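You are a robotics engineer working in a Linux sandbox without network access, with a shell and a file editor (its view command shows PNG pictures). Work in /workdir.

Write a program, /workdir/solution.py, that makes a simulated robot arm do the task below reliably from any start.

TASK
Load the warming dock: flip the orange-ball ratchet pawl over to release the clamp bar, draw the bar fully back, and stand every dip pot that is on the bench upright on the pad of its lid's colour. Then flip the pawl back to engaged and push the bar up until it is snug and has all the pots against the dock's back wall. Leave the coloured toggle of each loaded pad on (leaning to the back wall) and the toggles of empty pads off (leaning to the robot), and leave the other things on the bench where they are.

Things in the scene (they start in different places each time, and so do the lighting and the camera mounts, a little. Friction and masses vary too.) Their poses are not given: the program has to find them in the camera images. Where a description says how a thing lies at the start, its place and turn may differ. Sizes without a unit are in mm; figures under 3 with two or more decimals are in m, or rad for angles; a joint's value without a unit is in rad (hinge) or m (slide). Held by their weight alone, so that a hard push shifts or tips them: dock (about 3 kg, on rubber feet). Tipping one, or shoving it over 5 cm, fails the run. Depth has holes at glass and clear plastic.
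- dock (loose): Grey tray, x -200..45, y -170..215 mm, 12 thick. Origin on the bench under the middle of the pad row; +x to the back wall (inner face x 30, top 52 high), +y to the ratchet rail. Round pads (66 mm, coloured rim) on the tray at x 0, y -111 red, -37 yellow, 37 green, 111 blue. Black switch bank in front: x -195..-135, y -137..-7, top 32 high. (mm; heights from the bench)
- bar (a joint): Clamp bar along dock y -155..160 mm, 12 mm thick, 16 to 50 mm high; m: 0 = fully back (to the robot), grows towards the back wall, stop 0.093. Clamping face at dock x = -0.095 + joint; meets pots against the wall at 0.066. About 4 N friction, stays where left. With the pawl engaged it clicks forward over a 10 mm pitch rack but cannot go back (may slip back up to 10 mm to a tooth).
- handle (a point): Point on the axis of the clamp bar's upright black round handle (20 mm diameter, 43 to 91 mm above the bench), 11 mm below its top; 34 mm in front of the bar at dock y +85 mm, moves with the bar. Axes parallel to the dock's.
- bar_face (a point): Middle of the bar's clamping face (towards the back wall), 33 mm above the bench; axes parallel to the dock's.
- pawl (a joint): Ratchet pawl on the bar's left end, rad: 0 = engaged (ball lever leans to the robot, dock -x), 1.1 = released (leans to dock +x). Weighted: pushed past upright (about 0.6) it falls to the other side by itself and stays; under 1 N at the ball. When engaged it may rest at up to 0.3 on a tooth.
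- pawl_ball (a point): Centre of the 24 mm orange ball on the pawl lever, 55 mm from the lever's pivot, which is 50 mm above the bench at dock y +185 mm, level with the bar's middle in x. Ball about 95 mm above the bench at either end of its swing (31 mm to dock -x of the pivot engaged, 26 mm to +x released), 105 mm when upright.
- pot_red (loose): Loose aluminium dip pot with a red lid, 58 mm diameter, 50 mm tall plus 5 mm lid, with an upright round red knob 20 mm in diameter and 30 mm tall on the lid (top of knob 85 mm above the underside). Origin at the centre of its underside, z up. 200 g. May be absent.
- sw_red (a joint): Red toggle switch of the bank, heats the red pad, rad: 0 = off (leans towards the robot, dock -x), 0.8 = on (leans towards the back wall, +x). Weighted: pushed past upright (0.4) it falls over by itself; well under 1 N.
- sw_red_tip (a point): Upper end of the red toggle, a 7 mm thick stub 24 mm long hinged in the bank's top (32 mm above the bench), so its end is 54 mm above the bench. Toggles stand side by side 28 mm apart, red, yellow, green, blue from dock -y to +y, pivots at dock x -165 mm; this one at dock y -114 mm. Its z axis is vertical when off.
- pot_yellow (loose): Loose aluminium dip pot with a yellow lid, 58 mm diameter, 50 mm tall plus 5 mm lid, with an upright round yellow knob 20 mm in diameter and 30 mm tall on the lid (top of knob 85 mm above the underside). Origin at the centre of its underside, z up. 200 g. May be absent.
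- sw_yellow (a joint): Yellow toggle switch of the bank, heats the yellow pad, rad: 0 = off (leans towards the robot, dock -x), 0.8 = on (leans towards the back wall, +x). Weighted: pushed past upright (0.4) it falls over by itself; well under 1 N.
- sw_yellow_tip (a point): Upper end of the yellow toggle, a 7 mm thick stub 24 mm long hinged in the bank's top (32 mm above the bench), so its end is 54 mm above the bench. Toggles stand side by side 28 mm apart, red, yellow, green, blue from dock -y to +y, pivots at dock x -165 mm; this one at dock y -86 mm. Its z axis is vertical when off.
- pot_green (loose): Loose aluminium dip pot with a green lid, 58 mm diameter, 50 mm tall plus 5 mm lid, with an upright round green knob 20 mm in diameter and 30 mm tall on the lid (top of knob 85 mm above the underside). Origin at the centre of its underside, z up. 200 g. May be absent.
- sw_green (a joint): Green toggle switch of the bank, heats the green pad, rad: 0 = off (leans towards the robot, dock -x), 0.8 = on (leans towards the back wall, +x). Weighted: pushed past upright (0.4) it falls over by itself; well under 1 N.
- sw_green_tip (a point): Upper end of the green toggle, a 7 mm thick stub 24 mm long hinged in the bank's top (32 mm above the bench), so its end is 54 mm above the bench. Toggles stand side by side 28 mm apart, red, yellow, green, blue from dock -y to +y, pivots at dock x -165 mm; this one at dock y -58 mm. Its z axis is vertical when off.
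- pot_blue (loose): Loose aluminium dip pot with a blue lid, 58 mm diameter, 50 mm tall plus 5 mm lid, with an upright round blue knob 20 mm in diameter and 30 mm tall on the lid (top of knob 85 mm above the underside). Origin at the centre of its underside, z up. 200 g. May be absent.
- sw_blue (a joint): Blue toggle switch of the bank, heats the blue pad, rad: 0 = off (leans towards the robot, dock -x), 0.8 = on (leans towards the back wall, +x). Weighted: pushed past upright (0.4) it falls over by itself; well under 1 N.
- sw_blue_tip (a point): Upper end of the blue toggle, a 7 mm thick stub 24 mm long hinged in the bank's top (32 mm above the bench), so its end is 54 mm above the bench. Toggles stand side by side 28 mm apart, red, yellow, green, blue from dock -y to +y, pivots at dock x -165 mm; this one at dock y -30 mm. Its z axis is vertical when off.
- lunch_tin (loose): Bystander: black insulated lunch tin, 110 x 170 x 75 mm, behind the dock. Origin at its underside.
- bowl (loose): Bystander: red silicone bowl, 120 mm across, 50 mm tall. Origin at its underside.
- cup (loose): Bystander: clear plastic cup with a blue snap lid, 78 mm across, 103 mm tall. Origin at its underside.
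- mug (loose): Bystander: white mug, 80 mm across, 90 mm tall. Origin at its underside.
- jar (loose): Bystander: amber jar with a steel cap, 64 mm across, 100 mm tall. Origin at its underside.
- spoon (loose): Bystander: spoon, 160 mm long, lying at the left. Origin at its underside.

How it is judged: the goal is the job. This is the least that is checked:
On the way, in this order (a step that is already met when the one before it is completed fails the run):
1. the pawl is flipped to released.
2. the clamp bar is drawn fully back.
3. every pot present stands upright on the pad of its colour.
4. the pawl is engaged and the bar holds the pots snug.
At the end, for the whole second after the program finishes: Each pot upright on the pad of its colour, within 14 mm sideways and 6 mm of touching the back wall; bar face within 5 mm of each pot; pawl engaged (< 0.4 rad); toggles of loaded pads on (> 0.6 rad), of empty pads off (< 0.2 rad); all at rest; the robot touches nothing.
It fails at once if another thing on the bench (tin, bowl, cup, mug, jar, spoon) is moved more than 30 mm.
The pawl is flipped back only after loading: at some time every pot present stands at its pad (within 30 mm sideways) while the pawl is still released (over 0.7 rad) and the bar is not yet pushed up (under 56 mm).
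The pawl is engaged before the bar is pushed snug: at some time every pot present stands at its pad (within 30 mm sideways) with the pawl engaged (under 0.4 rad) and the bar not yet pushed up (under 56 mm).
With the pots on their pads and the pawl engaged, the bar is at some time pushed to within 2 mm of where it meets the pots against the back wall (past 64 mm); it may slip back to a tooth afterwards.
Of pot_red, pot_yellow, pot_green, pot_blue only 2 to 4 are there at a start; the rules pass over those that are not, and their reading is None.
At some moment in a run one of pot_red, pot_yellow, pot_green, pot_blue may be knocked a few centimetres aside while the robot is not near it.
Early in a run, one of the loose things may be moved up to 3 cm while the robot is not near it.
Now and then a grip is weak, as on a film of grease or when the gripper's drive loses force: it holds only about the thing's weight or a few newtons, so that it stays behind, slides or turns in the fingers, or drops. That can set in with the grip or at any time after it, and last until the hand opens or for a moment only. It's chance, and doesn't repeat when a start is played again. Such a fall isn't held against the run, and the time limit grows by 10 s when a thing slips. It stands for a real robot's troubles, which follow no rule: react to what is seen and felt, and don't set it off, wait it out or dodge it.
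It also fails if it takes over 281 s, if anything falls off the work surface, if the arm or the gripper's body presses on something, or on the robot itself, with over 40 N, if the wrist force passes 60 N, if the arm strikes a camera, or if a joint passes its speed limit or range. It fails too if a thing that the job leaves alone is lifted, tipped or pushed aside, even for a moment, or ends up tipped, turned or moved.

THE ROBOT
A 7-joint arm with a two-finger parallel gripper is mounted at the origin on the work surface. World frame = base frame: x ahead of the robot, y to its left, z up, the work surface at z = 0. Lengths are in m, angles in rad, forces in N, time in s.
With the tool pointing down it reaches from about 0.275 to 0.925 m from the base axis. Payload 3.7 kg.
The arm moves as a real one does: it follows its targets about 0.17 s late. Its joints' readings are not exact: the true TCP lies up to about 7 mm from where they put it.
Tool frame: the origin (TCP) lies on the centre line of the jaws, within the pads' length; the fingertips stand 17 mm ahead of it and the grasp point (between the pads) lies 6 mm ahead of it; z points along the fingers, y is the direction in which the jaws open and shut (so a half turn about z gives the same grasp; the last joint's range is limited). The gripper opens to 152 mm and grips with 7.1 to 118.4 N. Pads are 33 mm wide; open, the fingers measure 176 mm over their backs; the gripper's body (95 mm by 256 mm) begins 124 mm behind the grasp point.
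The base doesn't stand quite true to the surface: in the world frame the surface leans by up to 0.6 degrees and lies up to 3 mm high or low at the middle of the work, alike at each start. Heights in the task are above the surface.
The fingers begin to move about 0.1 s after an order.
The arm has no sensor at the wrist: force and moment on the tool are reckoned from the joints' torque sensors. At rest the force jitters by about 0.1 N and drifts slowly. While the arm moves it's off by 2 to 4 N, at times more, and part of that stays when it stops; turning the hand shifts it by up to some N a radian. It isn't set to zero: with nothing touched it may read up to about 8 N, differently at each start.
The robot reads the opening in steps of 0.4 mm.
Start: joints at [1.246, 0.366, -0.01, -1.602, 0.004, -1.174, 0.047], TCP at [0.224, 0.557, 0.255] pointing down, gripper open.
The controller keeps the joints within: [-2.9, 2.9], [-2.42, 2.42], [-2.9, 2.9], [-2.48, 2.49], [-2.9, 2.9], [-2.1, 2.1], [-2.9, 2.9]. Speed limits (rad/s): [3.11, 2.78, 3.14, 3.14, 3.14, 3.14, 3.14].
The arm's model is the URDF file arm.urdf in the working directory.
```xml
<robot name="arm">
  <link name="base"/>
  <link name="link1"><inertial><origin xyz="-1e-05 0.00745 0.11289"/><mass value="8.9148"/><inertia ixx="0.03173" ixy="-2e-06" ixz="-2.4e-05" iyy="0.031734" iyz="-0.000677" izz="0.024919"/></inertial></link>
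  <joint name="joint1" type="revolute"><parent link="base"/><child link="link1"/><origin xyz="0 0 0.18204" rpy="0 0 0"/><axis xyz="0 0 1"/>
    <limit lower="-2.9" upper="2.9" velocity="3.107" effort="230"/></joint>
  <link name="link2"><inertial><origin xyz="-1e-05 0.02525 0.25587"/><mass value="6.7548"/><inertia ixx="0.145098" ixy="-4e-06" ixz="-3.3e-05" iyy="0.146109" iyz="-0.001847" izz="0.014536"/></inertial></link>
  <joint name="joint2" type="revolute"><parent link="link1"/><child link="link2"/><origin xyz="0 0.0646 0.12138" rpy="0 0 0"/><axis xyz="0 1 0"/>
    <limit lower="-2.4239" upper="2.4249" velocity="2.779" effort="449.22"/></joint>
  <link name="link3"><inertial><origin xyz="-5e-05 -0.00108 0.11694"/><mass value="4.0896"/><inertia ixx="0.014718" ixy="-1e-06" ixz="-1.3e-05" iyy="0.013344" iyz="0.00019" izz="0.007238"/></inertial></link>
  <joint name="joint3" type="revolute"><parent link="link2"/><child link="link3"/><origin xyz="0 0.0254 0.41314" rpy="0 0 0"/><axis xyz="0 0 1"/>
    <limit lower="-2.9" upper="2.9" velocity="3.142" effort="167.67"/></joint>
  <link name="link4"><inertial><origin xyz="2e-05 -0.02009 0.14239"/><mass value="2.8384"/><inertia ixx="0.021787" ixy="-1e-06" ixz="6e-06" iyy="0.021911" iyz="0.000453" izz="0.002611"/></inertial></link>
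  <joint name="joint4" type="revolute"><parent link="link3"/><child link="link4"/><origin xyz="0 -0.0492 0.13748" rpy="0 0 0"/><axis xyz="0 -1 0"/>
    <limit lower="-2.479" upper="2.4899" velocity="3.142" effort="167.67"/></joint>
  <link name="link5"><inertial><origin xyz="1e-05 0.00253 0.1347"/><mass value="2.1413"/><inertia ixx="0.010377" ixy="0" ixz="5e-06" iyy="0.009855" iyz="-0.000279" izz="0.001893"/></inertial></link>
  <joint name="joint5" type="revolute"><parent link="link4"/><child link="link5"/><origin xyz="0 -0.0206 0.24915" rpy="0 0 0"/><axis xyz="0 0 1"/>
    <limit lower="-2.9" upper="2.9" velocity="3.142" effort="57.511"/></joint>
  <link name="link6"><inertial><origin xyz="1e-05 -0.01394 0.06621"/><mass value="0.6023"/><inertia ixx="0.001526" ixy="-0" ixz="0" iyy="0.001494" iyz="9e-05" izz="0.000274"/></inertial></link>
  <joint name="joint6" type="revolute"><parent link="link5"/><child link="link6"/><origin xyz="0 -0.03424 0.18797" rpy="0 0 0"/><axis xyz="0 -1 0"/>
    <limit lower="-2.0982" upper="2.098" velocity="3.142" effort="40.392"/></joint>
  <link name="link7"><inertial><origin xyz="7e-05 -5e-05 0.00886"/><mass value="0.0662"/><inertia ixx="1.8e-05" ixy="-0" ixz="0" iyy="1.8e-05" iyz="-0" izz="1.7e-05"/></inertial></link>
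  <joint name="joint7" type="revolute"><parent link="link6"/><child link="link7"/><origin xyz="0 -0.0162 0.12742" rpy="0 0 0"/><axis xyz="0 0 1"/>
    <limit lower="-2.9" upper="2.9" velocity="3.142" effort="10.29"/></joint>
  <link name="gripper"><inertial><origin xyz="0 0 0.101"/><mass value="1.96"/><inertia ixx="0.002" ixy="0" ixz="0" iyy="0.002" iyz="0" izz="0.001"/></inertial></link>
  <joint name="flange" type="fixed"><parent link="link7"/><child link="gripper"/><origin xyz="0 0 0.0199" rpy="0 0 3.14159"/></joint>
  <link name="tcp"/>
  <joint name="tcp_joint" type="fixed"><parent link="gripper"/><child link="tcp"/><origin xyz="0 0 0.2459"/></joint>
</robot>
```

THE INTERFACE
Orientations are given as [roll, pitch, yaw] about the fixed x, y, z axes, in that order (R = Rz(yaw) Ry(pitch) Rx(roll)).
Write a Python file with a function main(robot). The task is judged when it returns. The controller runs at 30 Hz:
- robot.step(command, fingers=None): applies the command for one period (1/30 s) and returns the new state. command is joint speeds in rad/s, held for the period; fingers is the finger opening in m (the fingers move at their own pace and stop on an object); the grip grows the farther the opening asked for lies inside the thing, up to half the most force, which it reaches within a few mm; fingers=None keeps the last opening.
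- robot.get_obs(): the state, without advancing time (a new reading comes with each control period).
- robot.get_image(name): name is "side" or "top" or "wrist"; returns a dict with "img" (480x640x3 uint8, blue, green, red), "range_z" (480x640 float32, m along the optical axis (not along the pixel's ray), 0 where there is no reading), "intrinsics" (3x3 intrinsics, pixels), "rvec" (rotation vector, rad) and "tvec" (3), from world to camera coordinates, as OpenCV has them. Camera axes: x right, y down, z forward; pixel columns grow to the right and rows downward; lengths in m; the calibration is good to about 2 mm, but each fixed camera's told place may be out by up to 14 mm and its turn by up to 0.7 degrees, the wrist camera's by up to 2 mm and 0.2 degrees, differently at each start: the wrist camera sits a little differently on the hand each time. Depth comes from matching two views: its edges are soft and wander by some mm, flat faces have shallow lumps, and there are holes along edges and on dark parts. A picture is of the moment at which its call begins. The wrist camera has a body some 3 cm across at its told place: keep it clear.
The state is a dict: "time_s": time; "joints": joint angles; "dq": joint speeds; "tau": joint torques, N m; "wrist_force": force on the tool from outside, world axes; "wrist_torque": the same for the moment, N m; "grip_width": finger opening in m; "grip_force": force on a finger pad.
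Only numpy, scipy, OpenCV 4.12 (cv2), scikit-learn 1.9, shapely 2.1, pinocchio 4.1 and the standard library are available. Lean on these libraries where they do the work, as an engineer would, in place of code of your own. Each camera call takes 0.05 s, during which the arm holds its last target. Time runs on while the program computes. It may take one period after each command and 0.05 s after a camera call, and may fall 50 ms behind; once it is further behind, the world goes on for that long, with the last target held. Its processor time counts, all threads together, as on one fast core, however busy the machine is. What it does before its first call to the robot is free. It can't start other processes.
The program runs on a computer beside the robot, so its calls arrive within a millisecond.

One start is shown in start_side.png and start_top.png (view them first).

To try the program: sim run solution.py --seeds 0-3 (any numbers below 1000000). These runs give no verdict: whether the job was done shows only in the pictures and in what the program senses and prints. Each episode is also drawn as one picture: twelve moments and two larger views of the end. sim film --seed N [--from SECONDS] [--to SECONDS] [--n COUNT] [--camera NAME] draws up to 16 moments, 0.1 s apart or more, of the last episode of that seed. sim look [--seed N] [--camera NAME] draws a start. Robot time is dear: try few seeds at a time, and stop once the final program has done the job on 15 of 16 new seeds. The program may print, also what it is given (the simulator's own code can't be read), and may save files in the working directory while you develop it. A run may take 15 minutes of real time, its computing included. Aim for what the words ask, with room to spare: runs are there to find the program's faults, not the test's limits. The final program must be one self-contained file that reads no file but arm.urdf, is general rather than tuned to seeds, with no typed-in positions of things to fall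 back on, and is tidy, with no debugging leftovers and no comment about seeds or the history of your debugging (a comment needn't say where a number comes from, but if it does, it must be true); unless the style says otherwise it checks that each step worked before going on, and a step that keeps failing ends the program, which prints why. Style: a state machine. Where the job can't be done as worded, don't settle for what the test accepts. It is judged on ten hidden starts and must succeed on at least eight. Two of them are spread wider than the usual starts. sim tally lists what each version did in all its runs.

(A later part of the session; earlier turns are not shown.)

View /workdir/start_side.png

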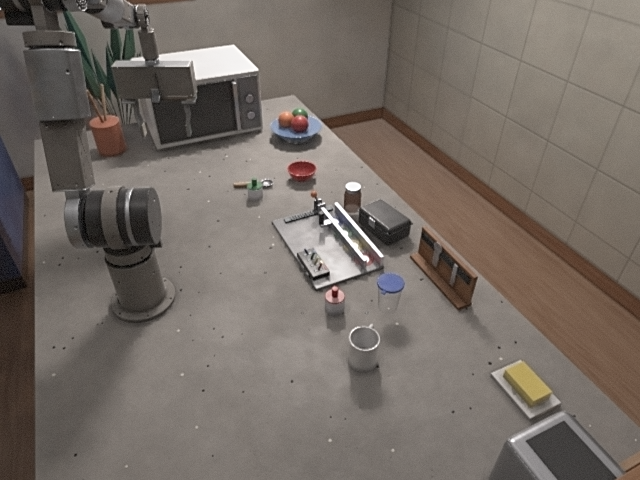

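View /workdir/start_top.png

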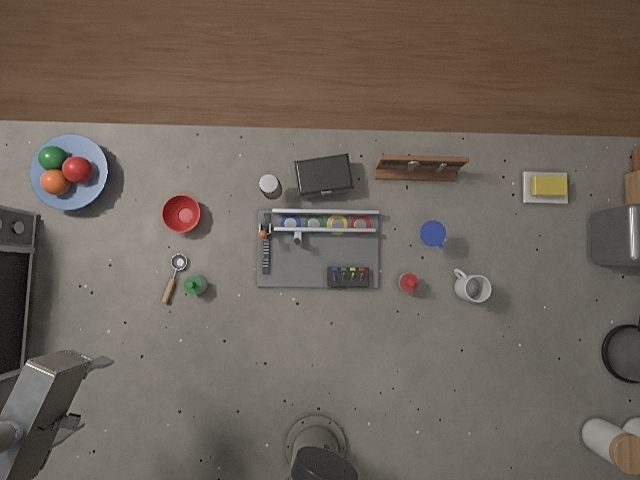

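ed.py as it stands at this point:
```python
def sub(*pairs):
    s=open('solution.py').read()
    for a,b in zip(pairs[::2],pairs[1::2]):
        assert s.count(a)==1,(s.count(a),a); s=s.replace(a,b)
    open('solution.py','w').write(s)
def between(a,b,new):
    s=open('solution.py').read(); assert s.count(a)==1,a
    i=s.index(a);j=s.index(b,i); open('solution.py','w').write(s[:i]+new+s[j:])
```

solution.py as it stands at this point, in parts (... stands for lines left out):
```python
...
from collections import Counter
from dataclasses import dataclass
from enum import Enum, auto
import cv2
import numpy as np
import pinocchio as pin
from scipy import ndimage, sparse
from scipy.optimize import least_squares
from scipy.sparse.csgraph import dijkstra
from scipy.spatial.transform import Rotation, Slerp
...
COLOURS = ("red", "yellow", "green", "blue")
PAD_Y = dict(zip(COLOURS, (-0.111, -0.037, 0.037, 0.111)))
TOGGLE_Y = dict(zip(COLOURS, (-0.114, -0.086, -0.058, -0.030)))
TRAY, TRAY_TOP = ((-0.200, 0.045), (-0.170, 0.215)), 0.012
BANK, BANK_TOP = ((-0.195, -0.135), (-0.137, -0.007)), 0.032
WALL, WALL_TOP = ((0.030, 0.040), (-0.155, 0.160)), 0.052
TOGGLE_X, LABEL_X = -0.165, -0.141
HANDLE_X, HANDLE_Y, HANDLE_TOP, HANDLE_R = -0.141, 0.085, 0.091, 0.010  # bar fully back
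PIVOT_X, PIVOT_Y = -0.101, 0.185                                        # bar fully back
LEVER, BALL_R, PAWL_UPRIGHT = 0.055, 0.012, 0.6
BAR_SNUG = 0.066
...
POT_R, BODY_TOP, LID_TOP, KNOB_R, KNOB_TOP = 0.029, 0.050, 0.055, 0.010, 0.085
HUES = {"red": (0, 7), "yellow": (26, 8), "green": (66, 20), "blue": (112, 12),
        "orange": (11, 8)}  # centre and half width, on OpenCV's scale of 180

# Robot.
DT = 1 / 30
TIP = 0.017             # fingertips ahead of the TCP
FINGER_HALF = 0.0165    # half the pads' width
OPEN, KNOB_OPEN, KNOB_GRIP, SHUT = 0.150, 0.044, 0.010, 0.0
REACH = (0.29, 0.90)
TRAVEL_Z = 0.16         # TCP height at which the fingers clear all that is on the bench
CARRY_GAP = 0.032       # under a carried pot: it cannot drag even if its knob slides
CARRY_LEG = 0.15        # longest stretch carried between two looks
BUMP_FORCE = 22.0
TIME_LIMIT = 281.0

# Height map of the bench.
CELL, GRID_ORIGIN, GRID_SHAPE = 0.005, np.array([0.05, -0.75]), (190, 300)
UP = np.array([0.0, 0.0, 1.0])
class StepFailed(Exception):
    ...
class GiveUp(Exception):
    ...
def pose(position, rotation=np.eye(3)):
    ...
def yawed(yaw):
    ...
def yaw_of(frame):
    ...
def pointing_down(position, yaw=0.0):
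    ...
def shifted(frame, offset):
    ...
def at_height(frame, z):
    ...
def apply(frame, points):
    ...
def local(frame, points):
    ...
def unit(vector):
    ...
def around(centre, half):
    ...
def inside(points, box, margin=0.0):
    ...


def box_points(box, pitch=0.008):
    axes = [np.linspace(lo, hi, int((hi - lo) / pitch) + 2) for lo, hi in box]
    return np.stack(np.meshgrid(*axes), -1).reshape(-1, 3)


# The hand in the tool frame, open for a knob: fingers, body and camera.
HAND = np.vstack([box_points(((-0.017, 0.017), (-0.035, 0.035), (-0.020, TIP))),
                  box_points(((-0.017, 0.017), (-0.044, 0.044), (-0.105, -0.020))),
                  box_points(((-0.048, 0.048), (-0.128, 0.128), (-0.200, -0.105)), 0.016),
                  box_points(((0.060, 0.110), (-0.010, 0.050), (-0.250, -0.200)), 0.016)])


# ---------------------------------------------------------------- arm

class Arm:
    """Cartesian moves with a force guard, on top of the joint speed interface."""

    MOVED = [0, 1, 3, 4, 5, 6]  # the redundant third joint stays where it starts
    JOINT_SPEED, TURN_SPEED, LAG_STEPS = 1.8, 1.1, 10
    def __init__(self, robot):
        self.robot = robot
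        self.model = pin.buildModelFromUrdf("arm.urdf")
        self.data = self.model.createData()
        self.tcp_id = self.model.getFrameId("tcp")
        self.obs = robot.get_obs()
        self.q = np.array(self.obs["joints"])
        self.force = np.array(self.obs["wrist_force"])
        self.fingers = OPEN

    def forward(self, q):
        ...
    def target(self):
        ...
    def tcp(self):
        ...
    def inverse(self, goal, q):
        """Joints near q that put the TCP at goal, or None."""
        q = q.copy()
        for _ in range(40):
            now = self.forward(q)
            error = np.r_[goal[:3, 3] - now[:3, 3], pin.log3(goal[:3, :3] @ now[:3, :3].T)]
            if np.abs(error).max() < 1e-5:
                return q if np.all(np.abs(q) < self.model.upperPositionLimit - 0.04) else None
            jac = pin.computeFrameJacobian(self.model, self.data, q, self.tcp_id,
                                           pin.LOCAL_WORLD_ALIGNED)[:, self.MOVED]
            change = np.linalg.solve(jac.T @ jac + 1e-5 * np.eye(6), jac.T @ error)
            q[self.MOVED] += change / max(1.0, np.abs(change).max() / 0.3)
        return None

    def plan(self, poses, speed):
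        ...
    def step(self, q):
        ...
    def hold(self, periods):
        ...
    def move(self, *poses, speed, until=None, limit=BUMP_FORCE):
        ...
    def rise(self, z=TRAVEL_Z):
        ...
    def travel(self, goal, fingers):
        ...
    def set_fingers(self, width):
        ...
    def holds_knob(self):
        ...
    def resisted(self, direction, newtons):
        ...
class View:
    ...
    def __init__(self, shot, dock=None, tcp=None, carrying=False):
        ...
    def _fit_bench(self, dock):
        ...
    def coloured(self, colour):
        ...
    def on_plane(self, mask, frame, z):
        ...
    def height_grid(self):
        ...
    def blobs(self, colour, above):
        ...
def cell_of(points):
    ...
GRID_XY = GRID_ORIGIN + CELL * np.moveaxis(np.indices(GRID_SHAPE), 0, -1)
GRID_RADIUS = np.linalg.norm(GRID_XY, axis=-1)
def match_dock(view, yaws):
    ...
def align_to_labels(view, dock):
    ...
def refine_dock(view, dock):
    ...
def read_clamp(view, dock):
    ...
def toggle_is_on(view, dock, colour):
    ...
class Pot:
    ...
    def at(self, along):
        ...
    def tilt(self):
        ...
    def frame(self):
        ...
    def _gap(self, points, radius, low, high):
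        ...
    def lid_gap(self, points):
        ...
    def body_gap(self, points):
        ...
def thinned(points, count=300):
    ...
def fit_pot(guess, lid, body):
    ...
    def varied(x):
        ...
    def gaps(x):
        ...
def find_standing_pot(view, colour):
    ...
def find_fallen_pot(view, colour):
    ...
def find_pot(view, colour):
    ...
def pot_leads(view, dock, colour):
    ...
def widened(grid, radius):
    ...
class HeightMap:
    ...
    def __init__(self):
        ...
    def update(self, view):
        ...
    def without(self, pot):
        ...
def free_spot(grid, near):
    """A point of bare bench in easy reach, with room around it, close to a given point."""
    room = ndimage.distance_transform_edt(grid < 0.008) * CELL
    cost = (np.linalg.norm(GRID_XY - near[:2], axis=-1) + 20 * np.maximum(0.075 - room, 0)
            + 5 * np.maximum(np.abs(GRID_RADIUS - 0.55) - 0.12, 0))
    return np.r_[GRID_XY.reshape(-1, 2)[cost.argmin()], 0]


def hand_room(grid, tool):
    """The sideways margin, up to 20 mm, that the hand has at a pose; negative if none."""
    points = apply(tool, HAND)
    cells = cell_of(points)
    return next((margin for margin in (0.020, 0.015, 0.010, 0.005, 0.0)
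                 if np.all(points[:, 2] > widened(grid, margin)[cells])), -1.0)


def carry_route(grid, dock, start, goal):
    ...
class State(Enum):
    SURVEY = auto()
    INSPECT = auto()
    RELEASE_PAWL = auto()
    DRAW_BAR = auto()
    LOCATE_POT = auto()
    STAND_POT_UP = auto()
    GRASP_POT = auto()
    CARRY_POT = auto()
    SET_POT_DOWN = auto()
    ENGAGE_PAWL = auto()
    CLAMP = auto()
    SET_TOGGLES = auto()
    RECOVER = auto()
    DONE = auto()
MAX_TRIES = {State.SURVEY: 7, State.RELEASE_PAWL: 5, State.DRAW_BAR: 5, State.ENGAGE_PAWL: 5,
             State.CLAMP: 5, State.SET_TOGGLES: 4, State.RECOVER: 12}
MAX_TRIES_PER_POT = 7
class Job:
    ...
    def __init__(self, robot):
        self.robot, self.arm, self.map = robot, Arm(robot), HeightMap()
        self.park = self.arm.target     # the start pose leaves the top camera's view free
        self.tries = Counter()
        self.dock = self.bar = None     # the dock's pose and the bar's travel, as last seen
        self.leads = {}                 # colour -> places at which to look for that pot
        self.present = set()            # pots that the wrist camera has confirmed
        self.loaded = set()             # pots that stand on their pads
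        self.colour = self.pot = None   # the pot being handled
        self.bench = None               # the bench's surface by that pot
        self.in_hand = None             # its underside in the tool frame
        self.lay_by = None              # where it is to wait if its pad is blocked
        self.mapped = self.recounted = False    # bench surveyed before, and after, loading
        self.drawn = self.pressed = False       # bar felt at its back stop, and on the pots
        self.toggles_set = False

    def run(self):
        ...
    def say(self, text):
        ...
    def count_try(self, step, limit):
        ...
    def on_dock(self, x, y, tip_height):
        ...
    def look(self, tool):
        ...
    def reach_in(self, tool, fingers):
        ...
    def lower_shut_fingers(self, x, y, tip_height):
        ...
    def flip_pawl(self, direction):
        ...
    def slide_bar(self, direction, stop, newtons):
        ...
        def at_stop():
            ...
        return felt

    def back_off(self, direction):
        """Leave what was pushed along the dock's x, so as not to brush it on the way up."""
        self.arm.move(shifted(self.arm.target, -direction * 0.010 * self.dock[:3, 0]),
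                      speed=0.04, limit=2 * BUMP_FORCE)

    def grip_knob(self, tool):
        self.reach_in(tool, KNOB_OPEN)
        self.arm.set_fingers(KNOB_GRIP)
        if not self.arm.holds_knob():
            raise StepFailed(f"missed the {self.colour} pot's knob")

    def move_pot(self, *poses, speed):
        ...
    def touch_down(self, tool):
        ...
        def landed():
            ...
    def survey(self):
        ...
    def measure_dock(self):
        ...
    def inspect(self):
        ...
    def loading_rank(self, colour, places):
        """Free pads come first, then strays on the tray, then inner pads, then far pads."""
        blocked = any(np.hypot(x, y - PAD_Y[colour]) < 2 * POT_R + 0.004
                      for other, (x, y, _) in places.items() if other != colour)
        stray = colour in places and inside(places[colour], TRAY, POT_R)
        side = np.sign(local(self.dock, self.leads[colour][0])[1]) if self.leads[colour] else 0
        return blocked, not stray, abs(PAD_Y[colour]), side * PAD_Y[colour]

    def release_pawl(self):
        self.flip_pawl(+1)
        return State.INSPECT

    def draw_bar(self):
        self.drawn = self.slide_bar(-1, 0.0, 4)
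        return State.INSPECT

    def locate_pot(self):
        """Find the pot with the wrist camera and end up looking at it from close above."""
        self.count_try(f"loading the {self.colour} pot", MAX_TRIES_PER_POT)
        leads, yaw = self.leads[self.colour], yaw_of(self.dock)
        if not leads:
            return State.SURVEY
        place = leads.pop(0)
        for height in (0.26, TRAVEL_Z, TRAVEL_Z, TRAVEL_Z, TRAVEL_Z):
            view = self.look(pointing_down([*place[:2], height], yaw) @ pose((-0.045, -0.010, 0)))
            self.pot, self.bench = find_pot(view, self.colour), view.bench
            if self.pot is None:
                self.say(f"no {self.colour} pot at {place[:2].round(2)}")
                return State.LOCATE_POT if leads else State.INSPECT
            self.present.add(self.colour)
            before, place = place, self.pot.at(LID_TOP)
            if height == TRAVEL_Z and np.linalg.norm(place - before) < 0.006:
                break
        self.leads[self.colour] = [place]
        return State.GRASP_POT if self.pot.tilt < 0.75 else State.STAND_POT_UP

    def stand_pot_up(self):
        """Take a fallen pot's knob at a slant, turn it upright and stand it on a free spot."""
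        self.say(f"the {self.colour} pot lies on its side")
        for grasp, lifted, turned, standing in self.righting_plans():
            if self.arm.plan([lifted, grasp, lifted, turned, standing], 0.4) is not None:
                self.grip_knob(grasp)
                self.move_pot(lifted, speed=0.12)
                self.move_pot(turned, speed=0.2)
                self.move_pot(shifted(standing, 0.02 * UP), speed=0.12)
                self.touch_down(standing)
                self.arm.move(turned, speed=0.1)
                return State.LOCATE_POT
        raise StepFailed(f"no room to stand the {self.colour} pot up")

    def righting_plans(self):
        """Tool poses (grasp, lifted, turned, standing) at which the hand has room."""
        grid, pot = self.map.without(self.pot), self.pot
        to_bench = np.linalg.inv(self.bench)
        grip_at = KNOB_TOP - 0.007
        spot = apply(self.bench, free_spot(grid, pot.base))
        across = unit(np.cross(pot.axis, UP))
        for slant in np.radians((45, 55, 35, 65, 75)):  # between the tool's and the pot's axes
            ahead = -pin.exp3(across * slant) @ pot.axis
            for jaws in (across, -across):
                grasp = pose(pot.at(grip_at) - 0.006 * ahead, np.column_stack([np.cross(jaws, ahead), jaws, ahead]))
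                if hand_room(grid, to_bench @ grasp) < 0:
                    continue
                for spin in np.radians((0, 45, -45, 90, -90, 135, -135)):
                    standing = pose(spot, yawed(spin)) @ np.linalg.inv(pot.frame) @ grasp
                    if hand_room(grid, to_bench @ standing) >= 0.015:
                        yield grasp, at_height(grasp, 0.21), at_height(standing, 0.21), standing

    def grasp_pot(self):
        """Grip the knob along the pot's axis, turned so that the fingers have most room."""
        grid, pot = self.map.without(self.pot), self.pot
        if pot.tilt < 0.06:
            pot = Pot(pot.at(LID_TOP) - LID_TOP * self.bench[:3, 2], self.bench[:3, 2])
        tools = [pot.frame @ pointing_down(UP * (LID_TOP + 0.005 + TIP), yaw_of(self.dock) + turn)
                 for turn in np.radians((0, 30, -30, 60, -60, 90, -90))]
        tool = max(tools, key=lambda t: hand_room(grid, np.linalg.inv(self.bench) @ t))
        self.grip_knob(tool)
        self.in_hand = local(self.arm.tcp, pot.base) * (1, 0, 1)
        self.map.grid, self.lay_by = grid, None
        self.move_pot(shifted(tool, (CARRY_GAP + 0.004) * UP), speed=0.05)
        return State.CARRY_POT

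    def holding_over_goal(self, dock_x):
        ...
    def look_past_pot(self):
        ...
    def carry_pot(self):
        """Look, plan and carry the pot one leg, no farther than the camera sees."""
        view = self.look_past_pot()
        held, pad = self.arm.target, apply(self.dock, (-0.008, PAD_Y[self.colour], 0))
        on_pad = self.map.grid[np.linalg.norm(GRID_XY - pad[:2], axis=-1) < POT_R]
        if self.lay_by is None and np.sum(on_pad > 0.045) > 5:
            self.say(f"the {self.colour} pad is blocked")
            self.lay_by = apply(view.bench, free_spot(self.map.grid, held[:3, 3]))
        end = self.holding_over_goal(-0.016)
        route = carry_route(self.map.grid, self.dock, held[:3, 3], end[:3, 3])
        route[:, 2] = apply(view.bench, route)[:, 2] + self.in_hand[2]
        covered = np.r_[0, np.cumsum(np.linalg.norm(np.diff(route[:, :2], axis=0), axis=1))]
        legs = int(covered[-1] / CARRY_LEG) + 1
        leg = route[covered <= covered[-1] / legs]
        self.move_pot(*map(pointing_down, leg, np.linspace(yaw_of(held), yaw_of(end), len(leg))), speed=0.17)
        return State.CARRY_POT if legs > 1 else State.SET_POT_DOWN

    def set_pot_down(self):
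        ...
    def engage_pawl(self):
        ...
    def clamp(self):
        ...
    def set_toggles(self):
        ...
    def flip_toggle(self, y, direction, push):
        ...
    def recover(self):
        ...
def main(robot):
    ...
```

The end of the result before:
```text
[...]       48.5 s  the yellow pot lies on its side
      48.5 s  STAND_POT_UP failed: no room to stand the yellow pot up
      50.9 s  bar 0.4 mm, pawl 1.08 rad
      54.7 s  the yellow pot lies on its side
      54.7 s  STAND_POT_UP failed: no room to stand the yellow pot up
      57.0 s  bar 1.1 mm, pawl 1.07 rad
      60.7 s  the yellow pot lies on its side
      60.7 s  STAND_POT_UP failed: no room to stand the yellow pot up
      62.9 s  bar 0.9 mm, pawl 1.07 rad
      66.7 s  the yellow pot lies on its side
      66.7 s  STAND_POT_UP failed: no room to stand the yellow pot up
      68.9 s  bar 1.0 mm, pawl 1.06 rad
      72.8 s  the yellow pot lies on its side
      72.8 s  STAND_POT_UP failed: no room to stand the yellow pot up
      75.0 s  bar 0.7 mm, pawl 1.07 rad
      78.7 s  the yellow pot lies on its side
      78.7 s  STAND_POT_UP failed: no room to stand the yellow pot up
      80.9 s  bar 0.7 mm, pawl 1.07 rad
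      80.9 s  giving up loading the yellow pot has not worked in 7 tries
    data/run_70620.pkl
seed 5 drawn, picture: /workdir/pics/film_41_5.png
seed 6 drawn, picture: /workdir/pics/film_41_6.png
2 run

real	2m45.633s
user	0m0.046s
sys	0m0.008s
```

```bash
cd /workdir; ls -la data/run*; sim film --seed 5 --from 84 --to 91.2 --n 4 --camera wrist;sim film --seed 6 --from 40.9 --to 48.4 --n 4 --camera wrist; python3 -c "
import cv2,numpy as np,glob
I=[cv2.imread(f) for f in sorted(glob.glob('pics/part_*_[56].png'))];cv2.imwrite('/tmp/m.png',np.vstack(I))"
```

View /tmp/m.png

```text
-rw-r--r-- 1 agent agent 46693344 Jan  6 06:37 data/run_10542.pkl
-rw-r--r-- 1 agent agent 66524288 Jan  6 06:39 data/run_18602.pkl
-rw-r--r-- 1 agent agent 59013897 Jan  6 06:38 data/run_28028.pkl
-rw-r--r-- 1 agent agent 63801296 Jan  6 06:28 data/run_43939.pkl
-rw-r--r-- 1 agent agent 67108864 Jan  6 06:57 data/run_47563.pkl
-rw-r--r-- 1 agent agent 29726848 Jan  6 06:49 data/run_63286.pkl
-rw-r--r-- 1 agent agent 67108864 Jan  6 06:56 data/run_70620.pkl
-rw-r--r-- 1 agent agent 56265942 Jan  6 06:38 data/run_98579.pkl
picture: /workdir/pics/part_1_5.png
picture: /workdir/pics/part_2_6.png
```

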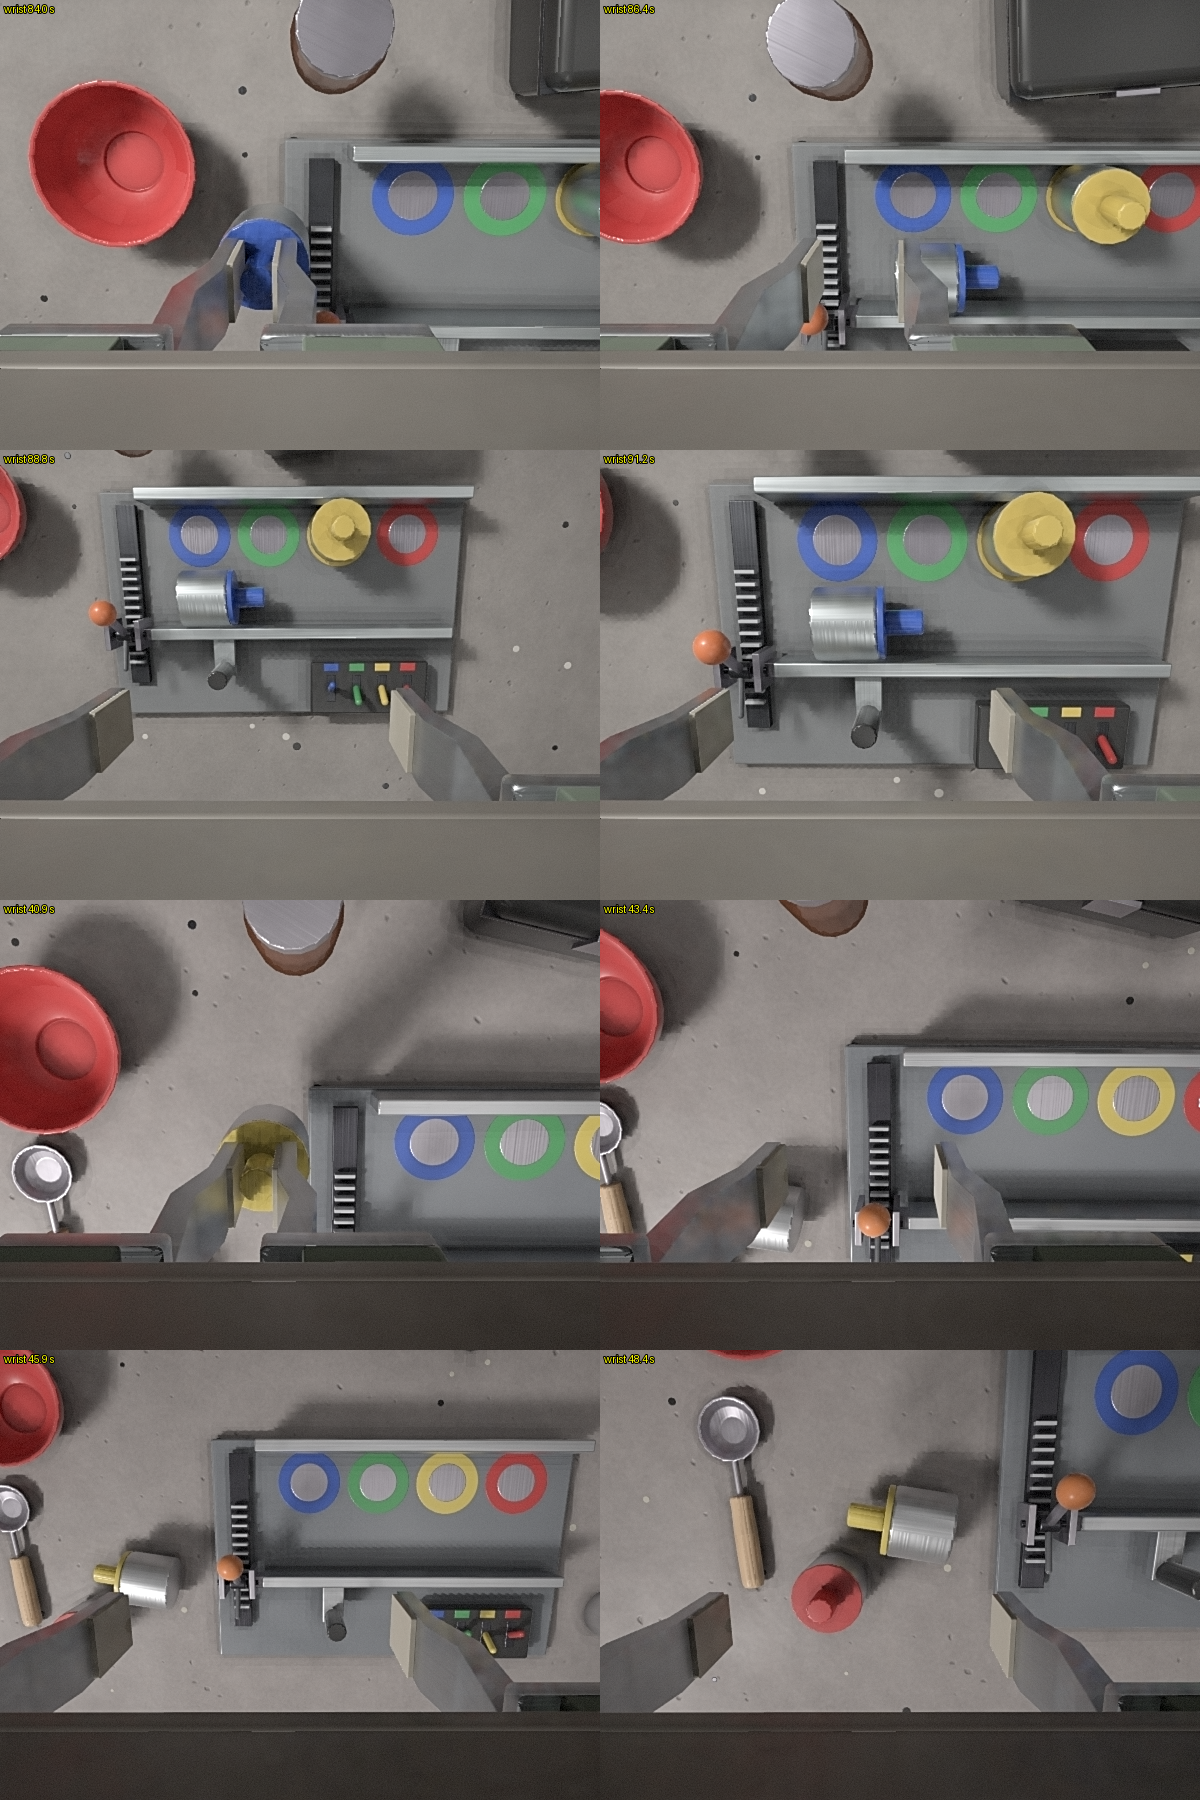

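```bash
cd /workdir; python3 - <<'E'
from ed import *
between("# The hand in the tool frame","# ---------------------------------------------------------------- arm",'''def hand_points(opening):
    """Points that fill the fingers, the gripper's body and the camera, in the tool frame."""
    across = around(0, FINGER_HALF)
    return np.vstack([box_points((across, around(0, opening / 2 + 0.012), (-0.035, TIP))),
                      box_points((across, around(0, opening / 2 + 0.021), (-0.105, -0.042))),
                      box_points(((-0.048, 0.048), (-0.128, 0.128), (-0.200, -0.105)), 0.012),
                      box_points(((0.060, 0.110), (-0.010, 0.050), (-0.250, -0.200)), 0.012)])


''')
sub("def hand_room(grid, tool):","def hand_room(grid, tool, opening):","apply(tool, HAND)","apply(tool, hand_points(opening))",
"OPEN, KNOB_OPEN, KNOB_GRIP, SHUT = 0.150, 0.044, 0.010, 0.0","OPEN, KNOB_OPEN, KNOB_GRIP, SHUT = 0.150, 0.044, 0.010, 0.0\nKNOB_NARROW = 0.030     # opening at which the fingers are no wider than a pot",
"hand_room(grid, to_bench @ grasp) < 0","hand_room(grid, to_bench @ grasp, KNOB_NARROW - CELL) < 0",
"hand_room(grid, to_bench @ standing)","hand_room(grid, to_bench @ standing, KNOB_OPEN)",
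"np.linalg.inv(self.bench) @ t))","np.linalg.inv(self.bench) @ t, KNOB_OPEN))",
"def grip_knob(self, tool):\n        self.reach_in(tool, KNOB_OPEN)","def grip_knob(self, tool, opening):\n        self.reach_in(tool, opening)",
"self.grip_knob(grasp)","self.grip_knob(grasp, KNOB_NARROW)","self.grip_knob(tool)","self.grip_knob(tool, KNOB_OPEN)",
'''        legs = int(covered[-1] / CARRY_LEG) + 1
        leg = route[covered <= covered[-1] / legs]
''','''        on_dock = local(self.dock, route)
        level = inside(on_dock, (TRAY[0], around(0, 0.150))) | ~inside(on_dock, TRAY, 0.020)
        stops = np.flatnonzero(level & (covered > 0.03) & (covered <= CARRY_LEG))
        last = covered[-1] <= CARRY_LEG or not len(stops)
        leg = route if last else route[:stops[-1] + 1]
''',"State.CARRY_POT if legs > 1 else State.SET_POT_DOWN","State.SET_POT_DOWN if last else State.CARRY_POT",
"one leg, no farther than the camera sees.","one leg, to level ground within the camera's sight.",
"CARRY_LEG = 0.15 ","CARRY_LEG = 0.16 ")
E
sed -i 's/pickle.dump((r.log,r.im),open(fn,.wb.))/pickle.dump((r.log,[]),open(fn,"wb")); [pickle.dump(r.im[k:k+20],open(fn+".%d"%(k\/\/20),"wb")) for k in range(0,len(r.im),20)]/' hook.py
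cat > t4.py <<'E'
from solution import *;import pickle,time
np.set_printoptions(precision=3,suppress=True,linewidth=200)
class R:
    def __init__(s,o): s.o=o
    def get_obs(s): return s.o
def feas(j):
    n=0
    for g,l,t,s in j.righting_plans():
        n+=1
        if j.arm.plan([l,g,l,t,s],.4) is not None: return 'ok%d'%n
    return 'NO%d'%n
for f,c in ((47563,'blue'),(70620,'yellow')):
    u=pickle._Unpickler(open(f'data/run_{f}.pkl','rb'))
    try:u.load()
    except Exception: pass
    im=[x for x in u.memo.values() if isinstance(x,tuple) and len(x)==7 and isinstance(x[0],str)]
    for n,i,o,D,T,st,g in im:
        if st=='locate_pot':
            v=View(i,D,T);p=find_pot(v,c)
            if p and p.tilt>1:
                j=Job(R(o));j.map.grid=g.astype(float);j.map.update(v);j.pot=p;j.bench=v.bench;j.dock=D;t=time.time();print(f,o['time_s'],p,feas(j),time.time()-t)
for x in (-.066,-.03,0.001):
  for y in (.12,0,-.12):
    r=[]
    for a in ((90,-90) if x!=-.03 else range(0,360,45)):
        ax=D[:3,:3]@yawed(np.radians(a))[:,0];j.pot=Pot(apply(j.dock,(x,y,.041))-.035*ax,ax);r.append(feas(j))
    print('tray',x,y,r)
j.map.grid[:]=0
for xy in ((.35,0),(.4,.3),(.55,-.3),(.7,.25),(.72,-.1)):
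    j.arm.q=j.arm.inverse(pointing_down((*xy,.16)),j.arm.q);r=[]
    for a in range(0,360,45):
        j.pot=Pot(np.array([*xy,.029]),yawed(np.radians(a))[:,0]);r.append(feas(j))
    print(xy,r)
E
OMP_NUM_THREADS=1 python3 t4.py
```

```text
70620 46.725 Pot(base=array([0.493, 0.25 , 0.027]), axis=array([ 0.163,  0.987, -0.013])) ok1 0.027714014053344727
70620 48.5167 Pot(base=array([0.494, 0.251, 0.027]), axis=array([ 0.177,  0.984, -0.009])) ok1 0.021784067153930664
70620 53.0417 Pot(base=array([0.493, 0.249, 0.028]), axis=array([ 0.192,  0.981, -0.019])) ok1 0.020649194717407227
70620 54.7083 Pot(base=array([0.494, 0.251, 0.027]), axis=array([ 0.177,  0.984, -0.011])) ok1 0.030545711517333984
70620 59.1167 Pot(base=array([0.493, 0.25 , 0.027]), axis=array([ 0.193,  0.981, -0.017])) ok1 0.021446943283081055
70620 60.7083 Pot(base=array([0.493, 0.249, 0.027]), axis=array([ 0.18 ,  0.984, -0.012])) ok1 0.02149820327758789
70620 65.1 Pot(base=array([0.493, 0.25 , 0.027]), axis=array([ 0.193,  0.981, -0.016])) ok1 0.02020883560180664
70620 66.7167 Pot(base=array([0.493, 0.25 , 0.027]), axis=array([ 0.182,  0.983, -0.013])) ok1 0.02124500274658203
70620 71.1333 Pot(base=array([0.493, 0.25 , 0.027]), axis=array([ 0.182,  0.983, -0.018])) ok1 0.021236896514892578
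70620 72.775 Pot(base=array([0.494, 0.25 , 0.027]), axis=array([ 0.174,  0.985, -0.011])) ok1 0.0211641788482666
70620 77.125 Pot(base=array([0.493, 0.25 , 0.027]), axis=array([ 0.186,  0.982, -0.01 ])) ok1 0.028572797775268555
70620 78.7167 Pot(base=array([0.493, 0.25 , 0.027]), axis=array([ 0.18 ,  0.984, -0.013])) ok1 0.0324404239654541
tray -0.066 0.12 ['NO0', 'ok1']
tray -0.066 0 ['ok1', 'ok1']
tray -0.066 -0.12 ['ok1', 'ok1']
tray -0.03 0.12 ['NO4', 'ok2', 'NO0', 'NO0', 'NO4', 'NO0', 'ok1', 'ok1']
tray -0.03 0 ['NO0', 'NO3', 'ok1', 'NO2', 'NO0', 'ok2', 'ok1', 'NO0']
tray -0.03 -0.12 ['NO0', 'NO3', 'ok1', 'NO2', 'NO2', 'ok1', 'ok1', 'NO0']
tray 0.001 0.12 ['ok1', 'ok1']
tray 0.001 0 ['ok1', 'ok1']
tray 0.001 -0.12 ['ok1', 'ok1']
(0.35, 0) ['ok2', 'ok1', 'ok1', 'NO70', 'NO70', 'NO70', 'ok1', 'ok3']
(0.4, 0.3) ['ok3', 'ok2', 'ok1', 'ok1', 'NO70', 'ok65', 'ok1', 'ok1']
(0.55, -0.3) ['ok16', 'ok1', 'ok1', 'ok61', 'ok23', 'ok1', 'ok1', 'ok46']
(0.7, 0.25) ['ok60', 'ok58', 'ok1', 'ok1', 'ok3', 'ok2', 'ok1', 'ok15']
(0.72, -0.1) ['ok58', 'ok15', 'ok1', 'ok3', 'ok53', 'ok1', 'ok1', 'ok45']
```

```bash
cd /workdir; python3 - <<'E'
from ed import *
between("    def stand_pot_up(","    def grasp_pot(",'''    def stand_pot_up(self):
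        """Take a fallen pot's knob at a slant, turn it upright and stand it on a free spot."""
        self.say(f"the {self.colour} pot lies on its side")
        start = self.arm.target
        for grasp, release in self.righting_plans():
            lifted, turned = at_height(grasp, 0.21), at_height(release, 0.21)
            if self.arm.plan([lifted, grasp, lifted, turned, release], 0.4) is not None:
                self.grip_knob(grasp, KNOB_NARROW)
                self.move_pot(lifted, speed=0.12)
                self.move_pot(turned, speed=0.2)
                self.move_pot(shifted(release, 0.035 * UP), speed=0.12)
                self.touch_down(release)
                self.arm.move(turned, lifted, start, speed=0.2)
                return State.LOCATE_POT
        self.hemmed_in = self.colour
        raise StepFailed(f"no room to stand the {self.colour} pot up")

    def righting_plans(self):
        """Pairs of tool poses (grasp, release) at which the hand has room, best first.

        The last resort lays the pot down again, turned so that it is easier to stand up."""
        grid, pot, to_bench = self.map.without(self.pot), self.pot, np.linalg.inv(self.bench)
        spot = apply(self.bench, free_spot(grid, pot.base))
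        standing = [pose(spot, yawed(spin)) for spin in np.radians((0, 45, -45, 90, -90, 135, -135))]
        sideways = unit(np.cross(spot, UP))
        lying = [Pot(spot + POT_R * UP - 0.04 * axis, axis).frame for axis in (sideways, -sideways)]
        across = unit(np.cross(pot.axis, UP))
        for slant, goals in ((45, standing), (55, standing), (35, standing), (65, standing), (90, lying)):
            ahead = -pin.exp3(across * np.radians(slant)) @ pot.axis
            for jaws in sorted((across, -across), key=lambda v: -v @ self.arm.target[:3, 1]):
                grasp = pose(pot.at(KNOB_TOP - 0.007) - 0.006 * ahead,
                             np.column_stack([np.cross(jaws, ahead), jaws, ahead]))
                if hand_room(grid, to_bench @ grasp, KNOB_NARROW - CELL) < 0:
                    continue
                for goal in goals:
                    release = goal @ np.linalg.inv(pot.frame) @ grasp
                    if hand_room(grid, to_bench @ release, KNOB_OPEN) >= 0.010:
                        yield grasp, release

''')
sub("                return q if np.all(np.abs(q) < self.model.upperPositionLimit - 0.04) else None\n",
'''                in_range = np.all(np.abs(q) < self.model.upperPositionLimit - 0.04)
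                wrist_bent = q[5] < -0.25
                wrist_clear_of_base = np.hypot(*self.data.oMi[6].translation[:2]) > 0.24
                return q if in_range and wrist_bent and wrist_clear_of_base else None
''',
"        self.mapped = self.recounted","        self.hemmed_in = None           # a fallen pot that must wait for room\n        self.mapped = self.recounted",
"return blocked, not stray,","return colour == self.hemmed_in, blocked, not stray,")
E
OMP_NUM_THREADS=1 python3 t4.py | tail -15; python3 -c "
from solution import *
class R:
    def get_obs(s): return dict(joints=[1.246, 0.366, -0.01, -1.602, 0.004, -1.174, 0.047],wrist_force=[0,0,0])
a=Arm(R())
for r in (.29,.32,.4,.6,.8,.85,.9):
  print(r,[None if (q:=a.inverse(pointing_down((r*.7071,r*.7071,z)),a.q)) is None else q[[3,5]].round(2) for z in (.03,.07,.16,.29)])"
```

```text
0.29 [None, None, array([-2.38, -0.81]), array([-2.16, -1.2 ])]
0.32 [None, array([-2.44, -0.51]), array([-2.33, -0.81]), array([-2.11, -1.19])]
0.4 [array([-2.3 , -0.46]), array([-2.27, -0.58]), array([-2.17, -0.83]), array([-1.98, -1.17])]
0.6 [array([-1.82, -0.71]), array([-1.8 , -0.79]), array([-1.72, -0.97]), array([-1.55, -1.25])]
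0.8 [array([-1.23, -1.02]), array([-1.21, -1.09]), array([-1.12, -1.24]), array([-0.92, -1.49])]
0.85 [array([-1.04, -1.12]), array([-1.02, -1.18]), array([-0.92, -1.34]), array([-0.69, -1.61])]
0.9 [array([-0.82, -1.25]), array([-0.78, -1.31]), array([-0.67, -1.47]), array([-0.3, -1.8])]
Traceback (most recent call last):
  File "/workdir/t4.py", line 21, in <module>
    j=Job(R(o));j.map.grid=g.astype(float);j.map.update(v);j.pot=p;j.bench=v.bench;j.dock=D;t=time.time();print(f,o['time_s'],p,feas(j),time.time()-t)
                                                                                                                                ~~~~^^^
  File "/workdir/t4.py", line 8, in feas
    for g,l,t,s in j.righting_plans():
        ^^^^^^^
ValueError: not enough values to unpack (expected 4, got 2)
```

```bash
cd /workdir; python3 - <<'E'
from ed import *
sub("REACH = (0.29, 0.90)","REACH = (0.32, 0.90)","np.all(np.abs(q) < self.model.upperPositionLimit - 0.04)","np.all(np.abs(q) < self.joint_range)",
'''        self.obs = robot.get_obs()
''','''        self.joint_range = np.minimum(self.model.upperPositionLimit, -self.model.lowerPositionLimit) - 0.02
        self.obs = robot.get_obs()
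''')
E
sed -i 's/for g,l,t,s in j.righting_plans():/for g,s in j.righting_plans():\n        l,t=at_height(g,.21),at_height(s,.21)/' t4.py; OMP_NUM_THREADS=1 python3 t4.py | tail -15; mkdir -p old; mv data/run_47563.pkl data/run_70620.pkl old/; cat solution.py hook.py hook_drop.py > dev.py; time sim run dev.py --seeds 5-6
```

```text
70620 78.7167 Pot(base=array([0.493, 0.25 , 0.027]), axis=array([ 0.18 ,  0.984, -0.013])) ok1 0.031117677688598633
tray -0.066 0.12 ['NO2', 'ok1']
tray -0.066 0 ['ok1', 'ok1']
tray -0.066 -0.12 ['ok1', 'ok1']
tray -0.03 0.12 ['NO0', 'ok2', 'NO0', 'ok1', 'NO0', 'NO0', 'ok1', 'ok1']
tray -0.03 0 ['NO0', 'NO0', 'ok1', 'NO0', 'NO0', 'ok2', 'ok1', 'NO0']
tray -0.03 -0.12 ['NO0', 'NO2', 'ok1', 'NO0', 'NO0', 'ok1', 'ok1', 'NO0']
tray 0.001 0.12 ['ok1', 'ok1']
tray 0.001 0 ['ok1', 'ok1']
tray 0.001 -0.12 ['ok1', 'ok1']
(0.35, 0) ['ok2', 'ok1', 'ok8', 'NO56', 'NO56', 'NO56', 'ok1', 'ok3']
(0.4, 0.3) ['ok3', 'ok2', 'ok1', 'ok1', 'NO56', 'NO56', 'ok1', 'ok1']
(0.55, -0.3) ['ok16', 'ok1', 'ok1', 'NO56', 'ok1', 'ok1', 'ok1', 'ok46']
(0.7, 0.25) ['NO56', 'NO56', 'ok1', 'ok1', 'ok10', 'ok2', 'ok1', 'ok15']
(0.72, -0.1) ['NO56', 'ok15', 'ok1', 'ok3', 'NO56', 'ok1', 'ok1', 'ok45']
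seed 5: ran (168.86 s, 4.69 s of it while the program computed)
  peaks (forces smoothed over 0.04 s; joint_speed as a share of its limit): {'wrist_N': 16.0, 'joint_speed': 0.51}
  printed:
       0.0 s  on the bench: yellow, blue
       3.3 s  bar 74.0 mm, pawl 0.20 rad
      11.9 s  bar 74.5 mm, pawl 1.09 rad
      24.8 s  bar 1.6 mm, pawl 1.06 rad
      27.6 s  on the bench: yellow, blue
      30.8 s  bar 1.2 mm, pawl 1.07 rad
      40.6 s  STAGED DROP yellow -0.030 -0.192
      41.4 s  CARRY_POT failed: the yellow pot slipped out of the fingers
      44.5 s  bar 1.5 mm, pawl 1.08 rad
      62.1 s  bar 1.7 mm, pawl 1.07 rad, yellow at +0.1 +1.7 mm
      81.5 s  STAGED DROP blue -0.012 0.203
      82.3 s  CARRY_POT failed: the blue pot slipped out of the fingers
      85.4 s  bar 1.5 mm, pawl 1.07 rad, yellow at -0.0 +1.6 mm
      88.7 s  the blue pot lies on its side
     127.7 s  bar 1.3 mm, pawl 1.07 rad, blue at -0.3 -0.4 mm, yellow at -0.1 +1.3 mm
     130.4 s  on the bench: no pots
     133.6 s  bar 1.2 mm, pawl 1.07 rad, blue at -0.4 -0.3 mm, yellow at -0.2 +1.6 mm
     141.9 s  bar 1.7 mm, pawl 0.11 rad, blue at -0.3 -0.1 mm, yellow at +0.2 +1.6 mm
     153.9 s  bar 66.4 mm, pawl 0.10 rad, blue at +1.1 +0.1 mm, yellow at +0.7 +1.6 mm
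     155.7 s  toggles to flip: yellow
     164.6 s  toggles to flip: none
     167.0 s  bar 67.1 mm, pawl 0.08 rad, blue at +1.0 +0.1 mm, yellow at +0.4 +0.9 mm
     167.0 s  done: blue, yellow loaded, clamped and switched on
    data/run_47563.pkl
seed 6: stopped at 291.01 s: out of time (291.01 s, 5.51 s of it while the program computed)
  peaks (forces smoothed over 0.04 s; joint_speed as a share of its limit): {'wrist_N': 16.55, 'joint_speed': 0.55}
  printed:
       0.0 s  on the bench: red, yellow, green, blue
       3.4 s  bar 87.9 mm, pawl 0.10 rad
      11.9 s  bar 88.2 mm, pawl 1.09 rad
      25.2 s  bar 1.0 mm, pawl 1.07 rad
      28.0 s  on the bench: red, yellow, green, blue
      31.2 s  bar 1.5 mm, pawl 1.07 rad
      41.0 s  STAGED DROP yellow 0.007 0.233
      41.8 s  CARRY_POT failed: the yellow pot slipped out of the fingers
      44.9 s  bar 1.2 mm, pawl 1.07 rad
      48.5 s  the yellow pot lies on its side
      89.2 s  bar 0.6 mm, pawl 1.09 rad, yellow at -1.0 +1.5 mm
     108.2 s  STAGED DROP green -0.009 0.202
     109.0 s  CARRY_POT failed: the green pot slipped out of the fingers
     112.0 s  bar 1.1 mm, pawl 1.07 rad, yellow at -1.5 +1.8 mm
     115.3 s  the green pot lies on its side
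     143.9 s  the green pot has slid 4 mm in the fingers
     154.3 s  bar 1.1 mm, pawl 1.08 rad, green at -0.6 +0.8 mm, yellow at -1.3 +1.6 mm
     172.4 s  STAGED DROP red -0.043 -0.190
     173.2 s  CARRY_POT failed: the red pot slipped out of the fingers
     176.3 s  bar 1.3 mm, pawl 1.06 rad, green at -0.8 +1.0 mm, yellow at -1.0 +1.5 mm
     194.3 s  bar 1.1 mm, pawl 1.07 rad, green at -0.8 +1.2 mm, red at +0.5 +1.0 mm, yellow at -1.2 +1.7 mm
     214.0 s  STAGED DROP blue -0.005 0.202
     214.8 s  CARRY_POT failed: the blue pot slipped out of the fingers
     217.8 s  bar 0.9 mm, pawl 1.07 rad, green at -0.0 -0.3 mm, red at +0.1 +1.0 mm, yellow at -1.7 +1.7 mm
     221.2 s  the blue pot lies on its side
     260.1 s  bar 1.0 mm, pawl 1.07 rad, blue at -1.5 +0.5 mm, green at +0.1 -0.1 mm, red at +0.2 +1.0 mm, yellow at -1.6 +1.7 mm
     262.8 s  on the bench: no pots
     266.1 s  bar 0.9 mm, pawl 1.06 rad, blue at -1.7 +0.6 mm, green at -0.0 +0.3 mm, red at +0.3 +1.2 mm, yellow at -1.3 +1.9 mm
     274.4 s  bar 1.1 mm, pawl 0.13 rad, blue at -1.4 +0.3 mm, green at -0.0 -0.0 mm, red at +0.2 +1.1 mm, yellow at -1.5 +1.9 mm
     287.0 s  bar 66.8 mm, pawl 0.08 rad, blue at +0.8 +0.7 mm, green at +0.8 +0.1 mm, red at +0.7 +0.8 mm, yellow at +0.6 +1.5 mm
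     288.8 s  toggles to flip: yellow, blue
    data/run_70620.pkl
seed 5 drawn, picture: /workdir/pics/film_43_5.png
seed 6 drawn, picture: /workdir/pics/film_43_6.png
2 run

real	6m45.341s
user	0m0.057s
sys	0m0.000s
```

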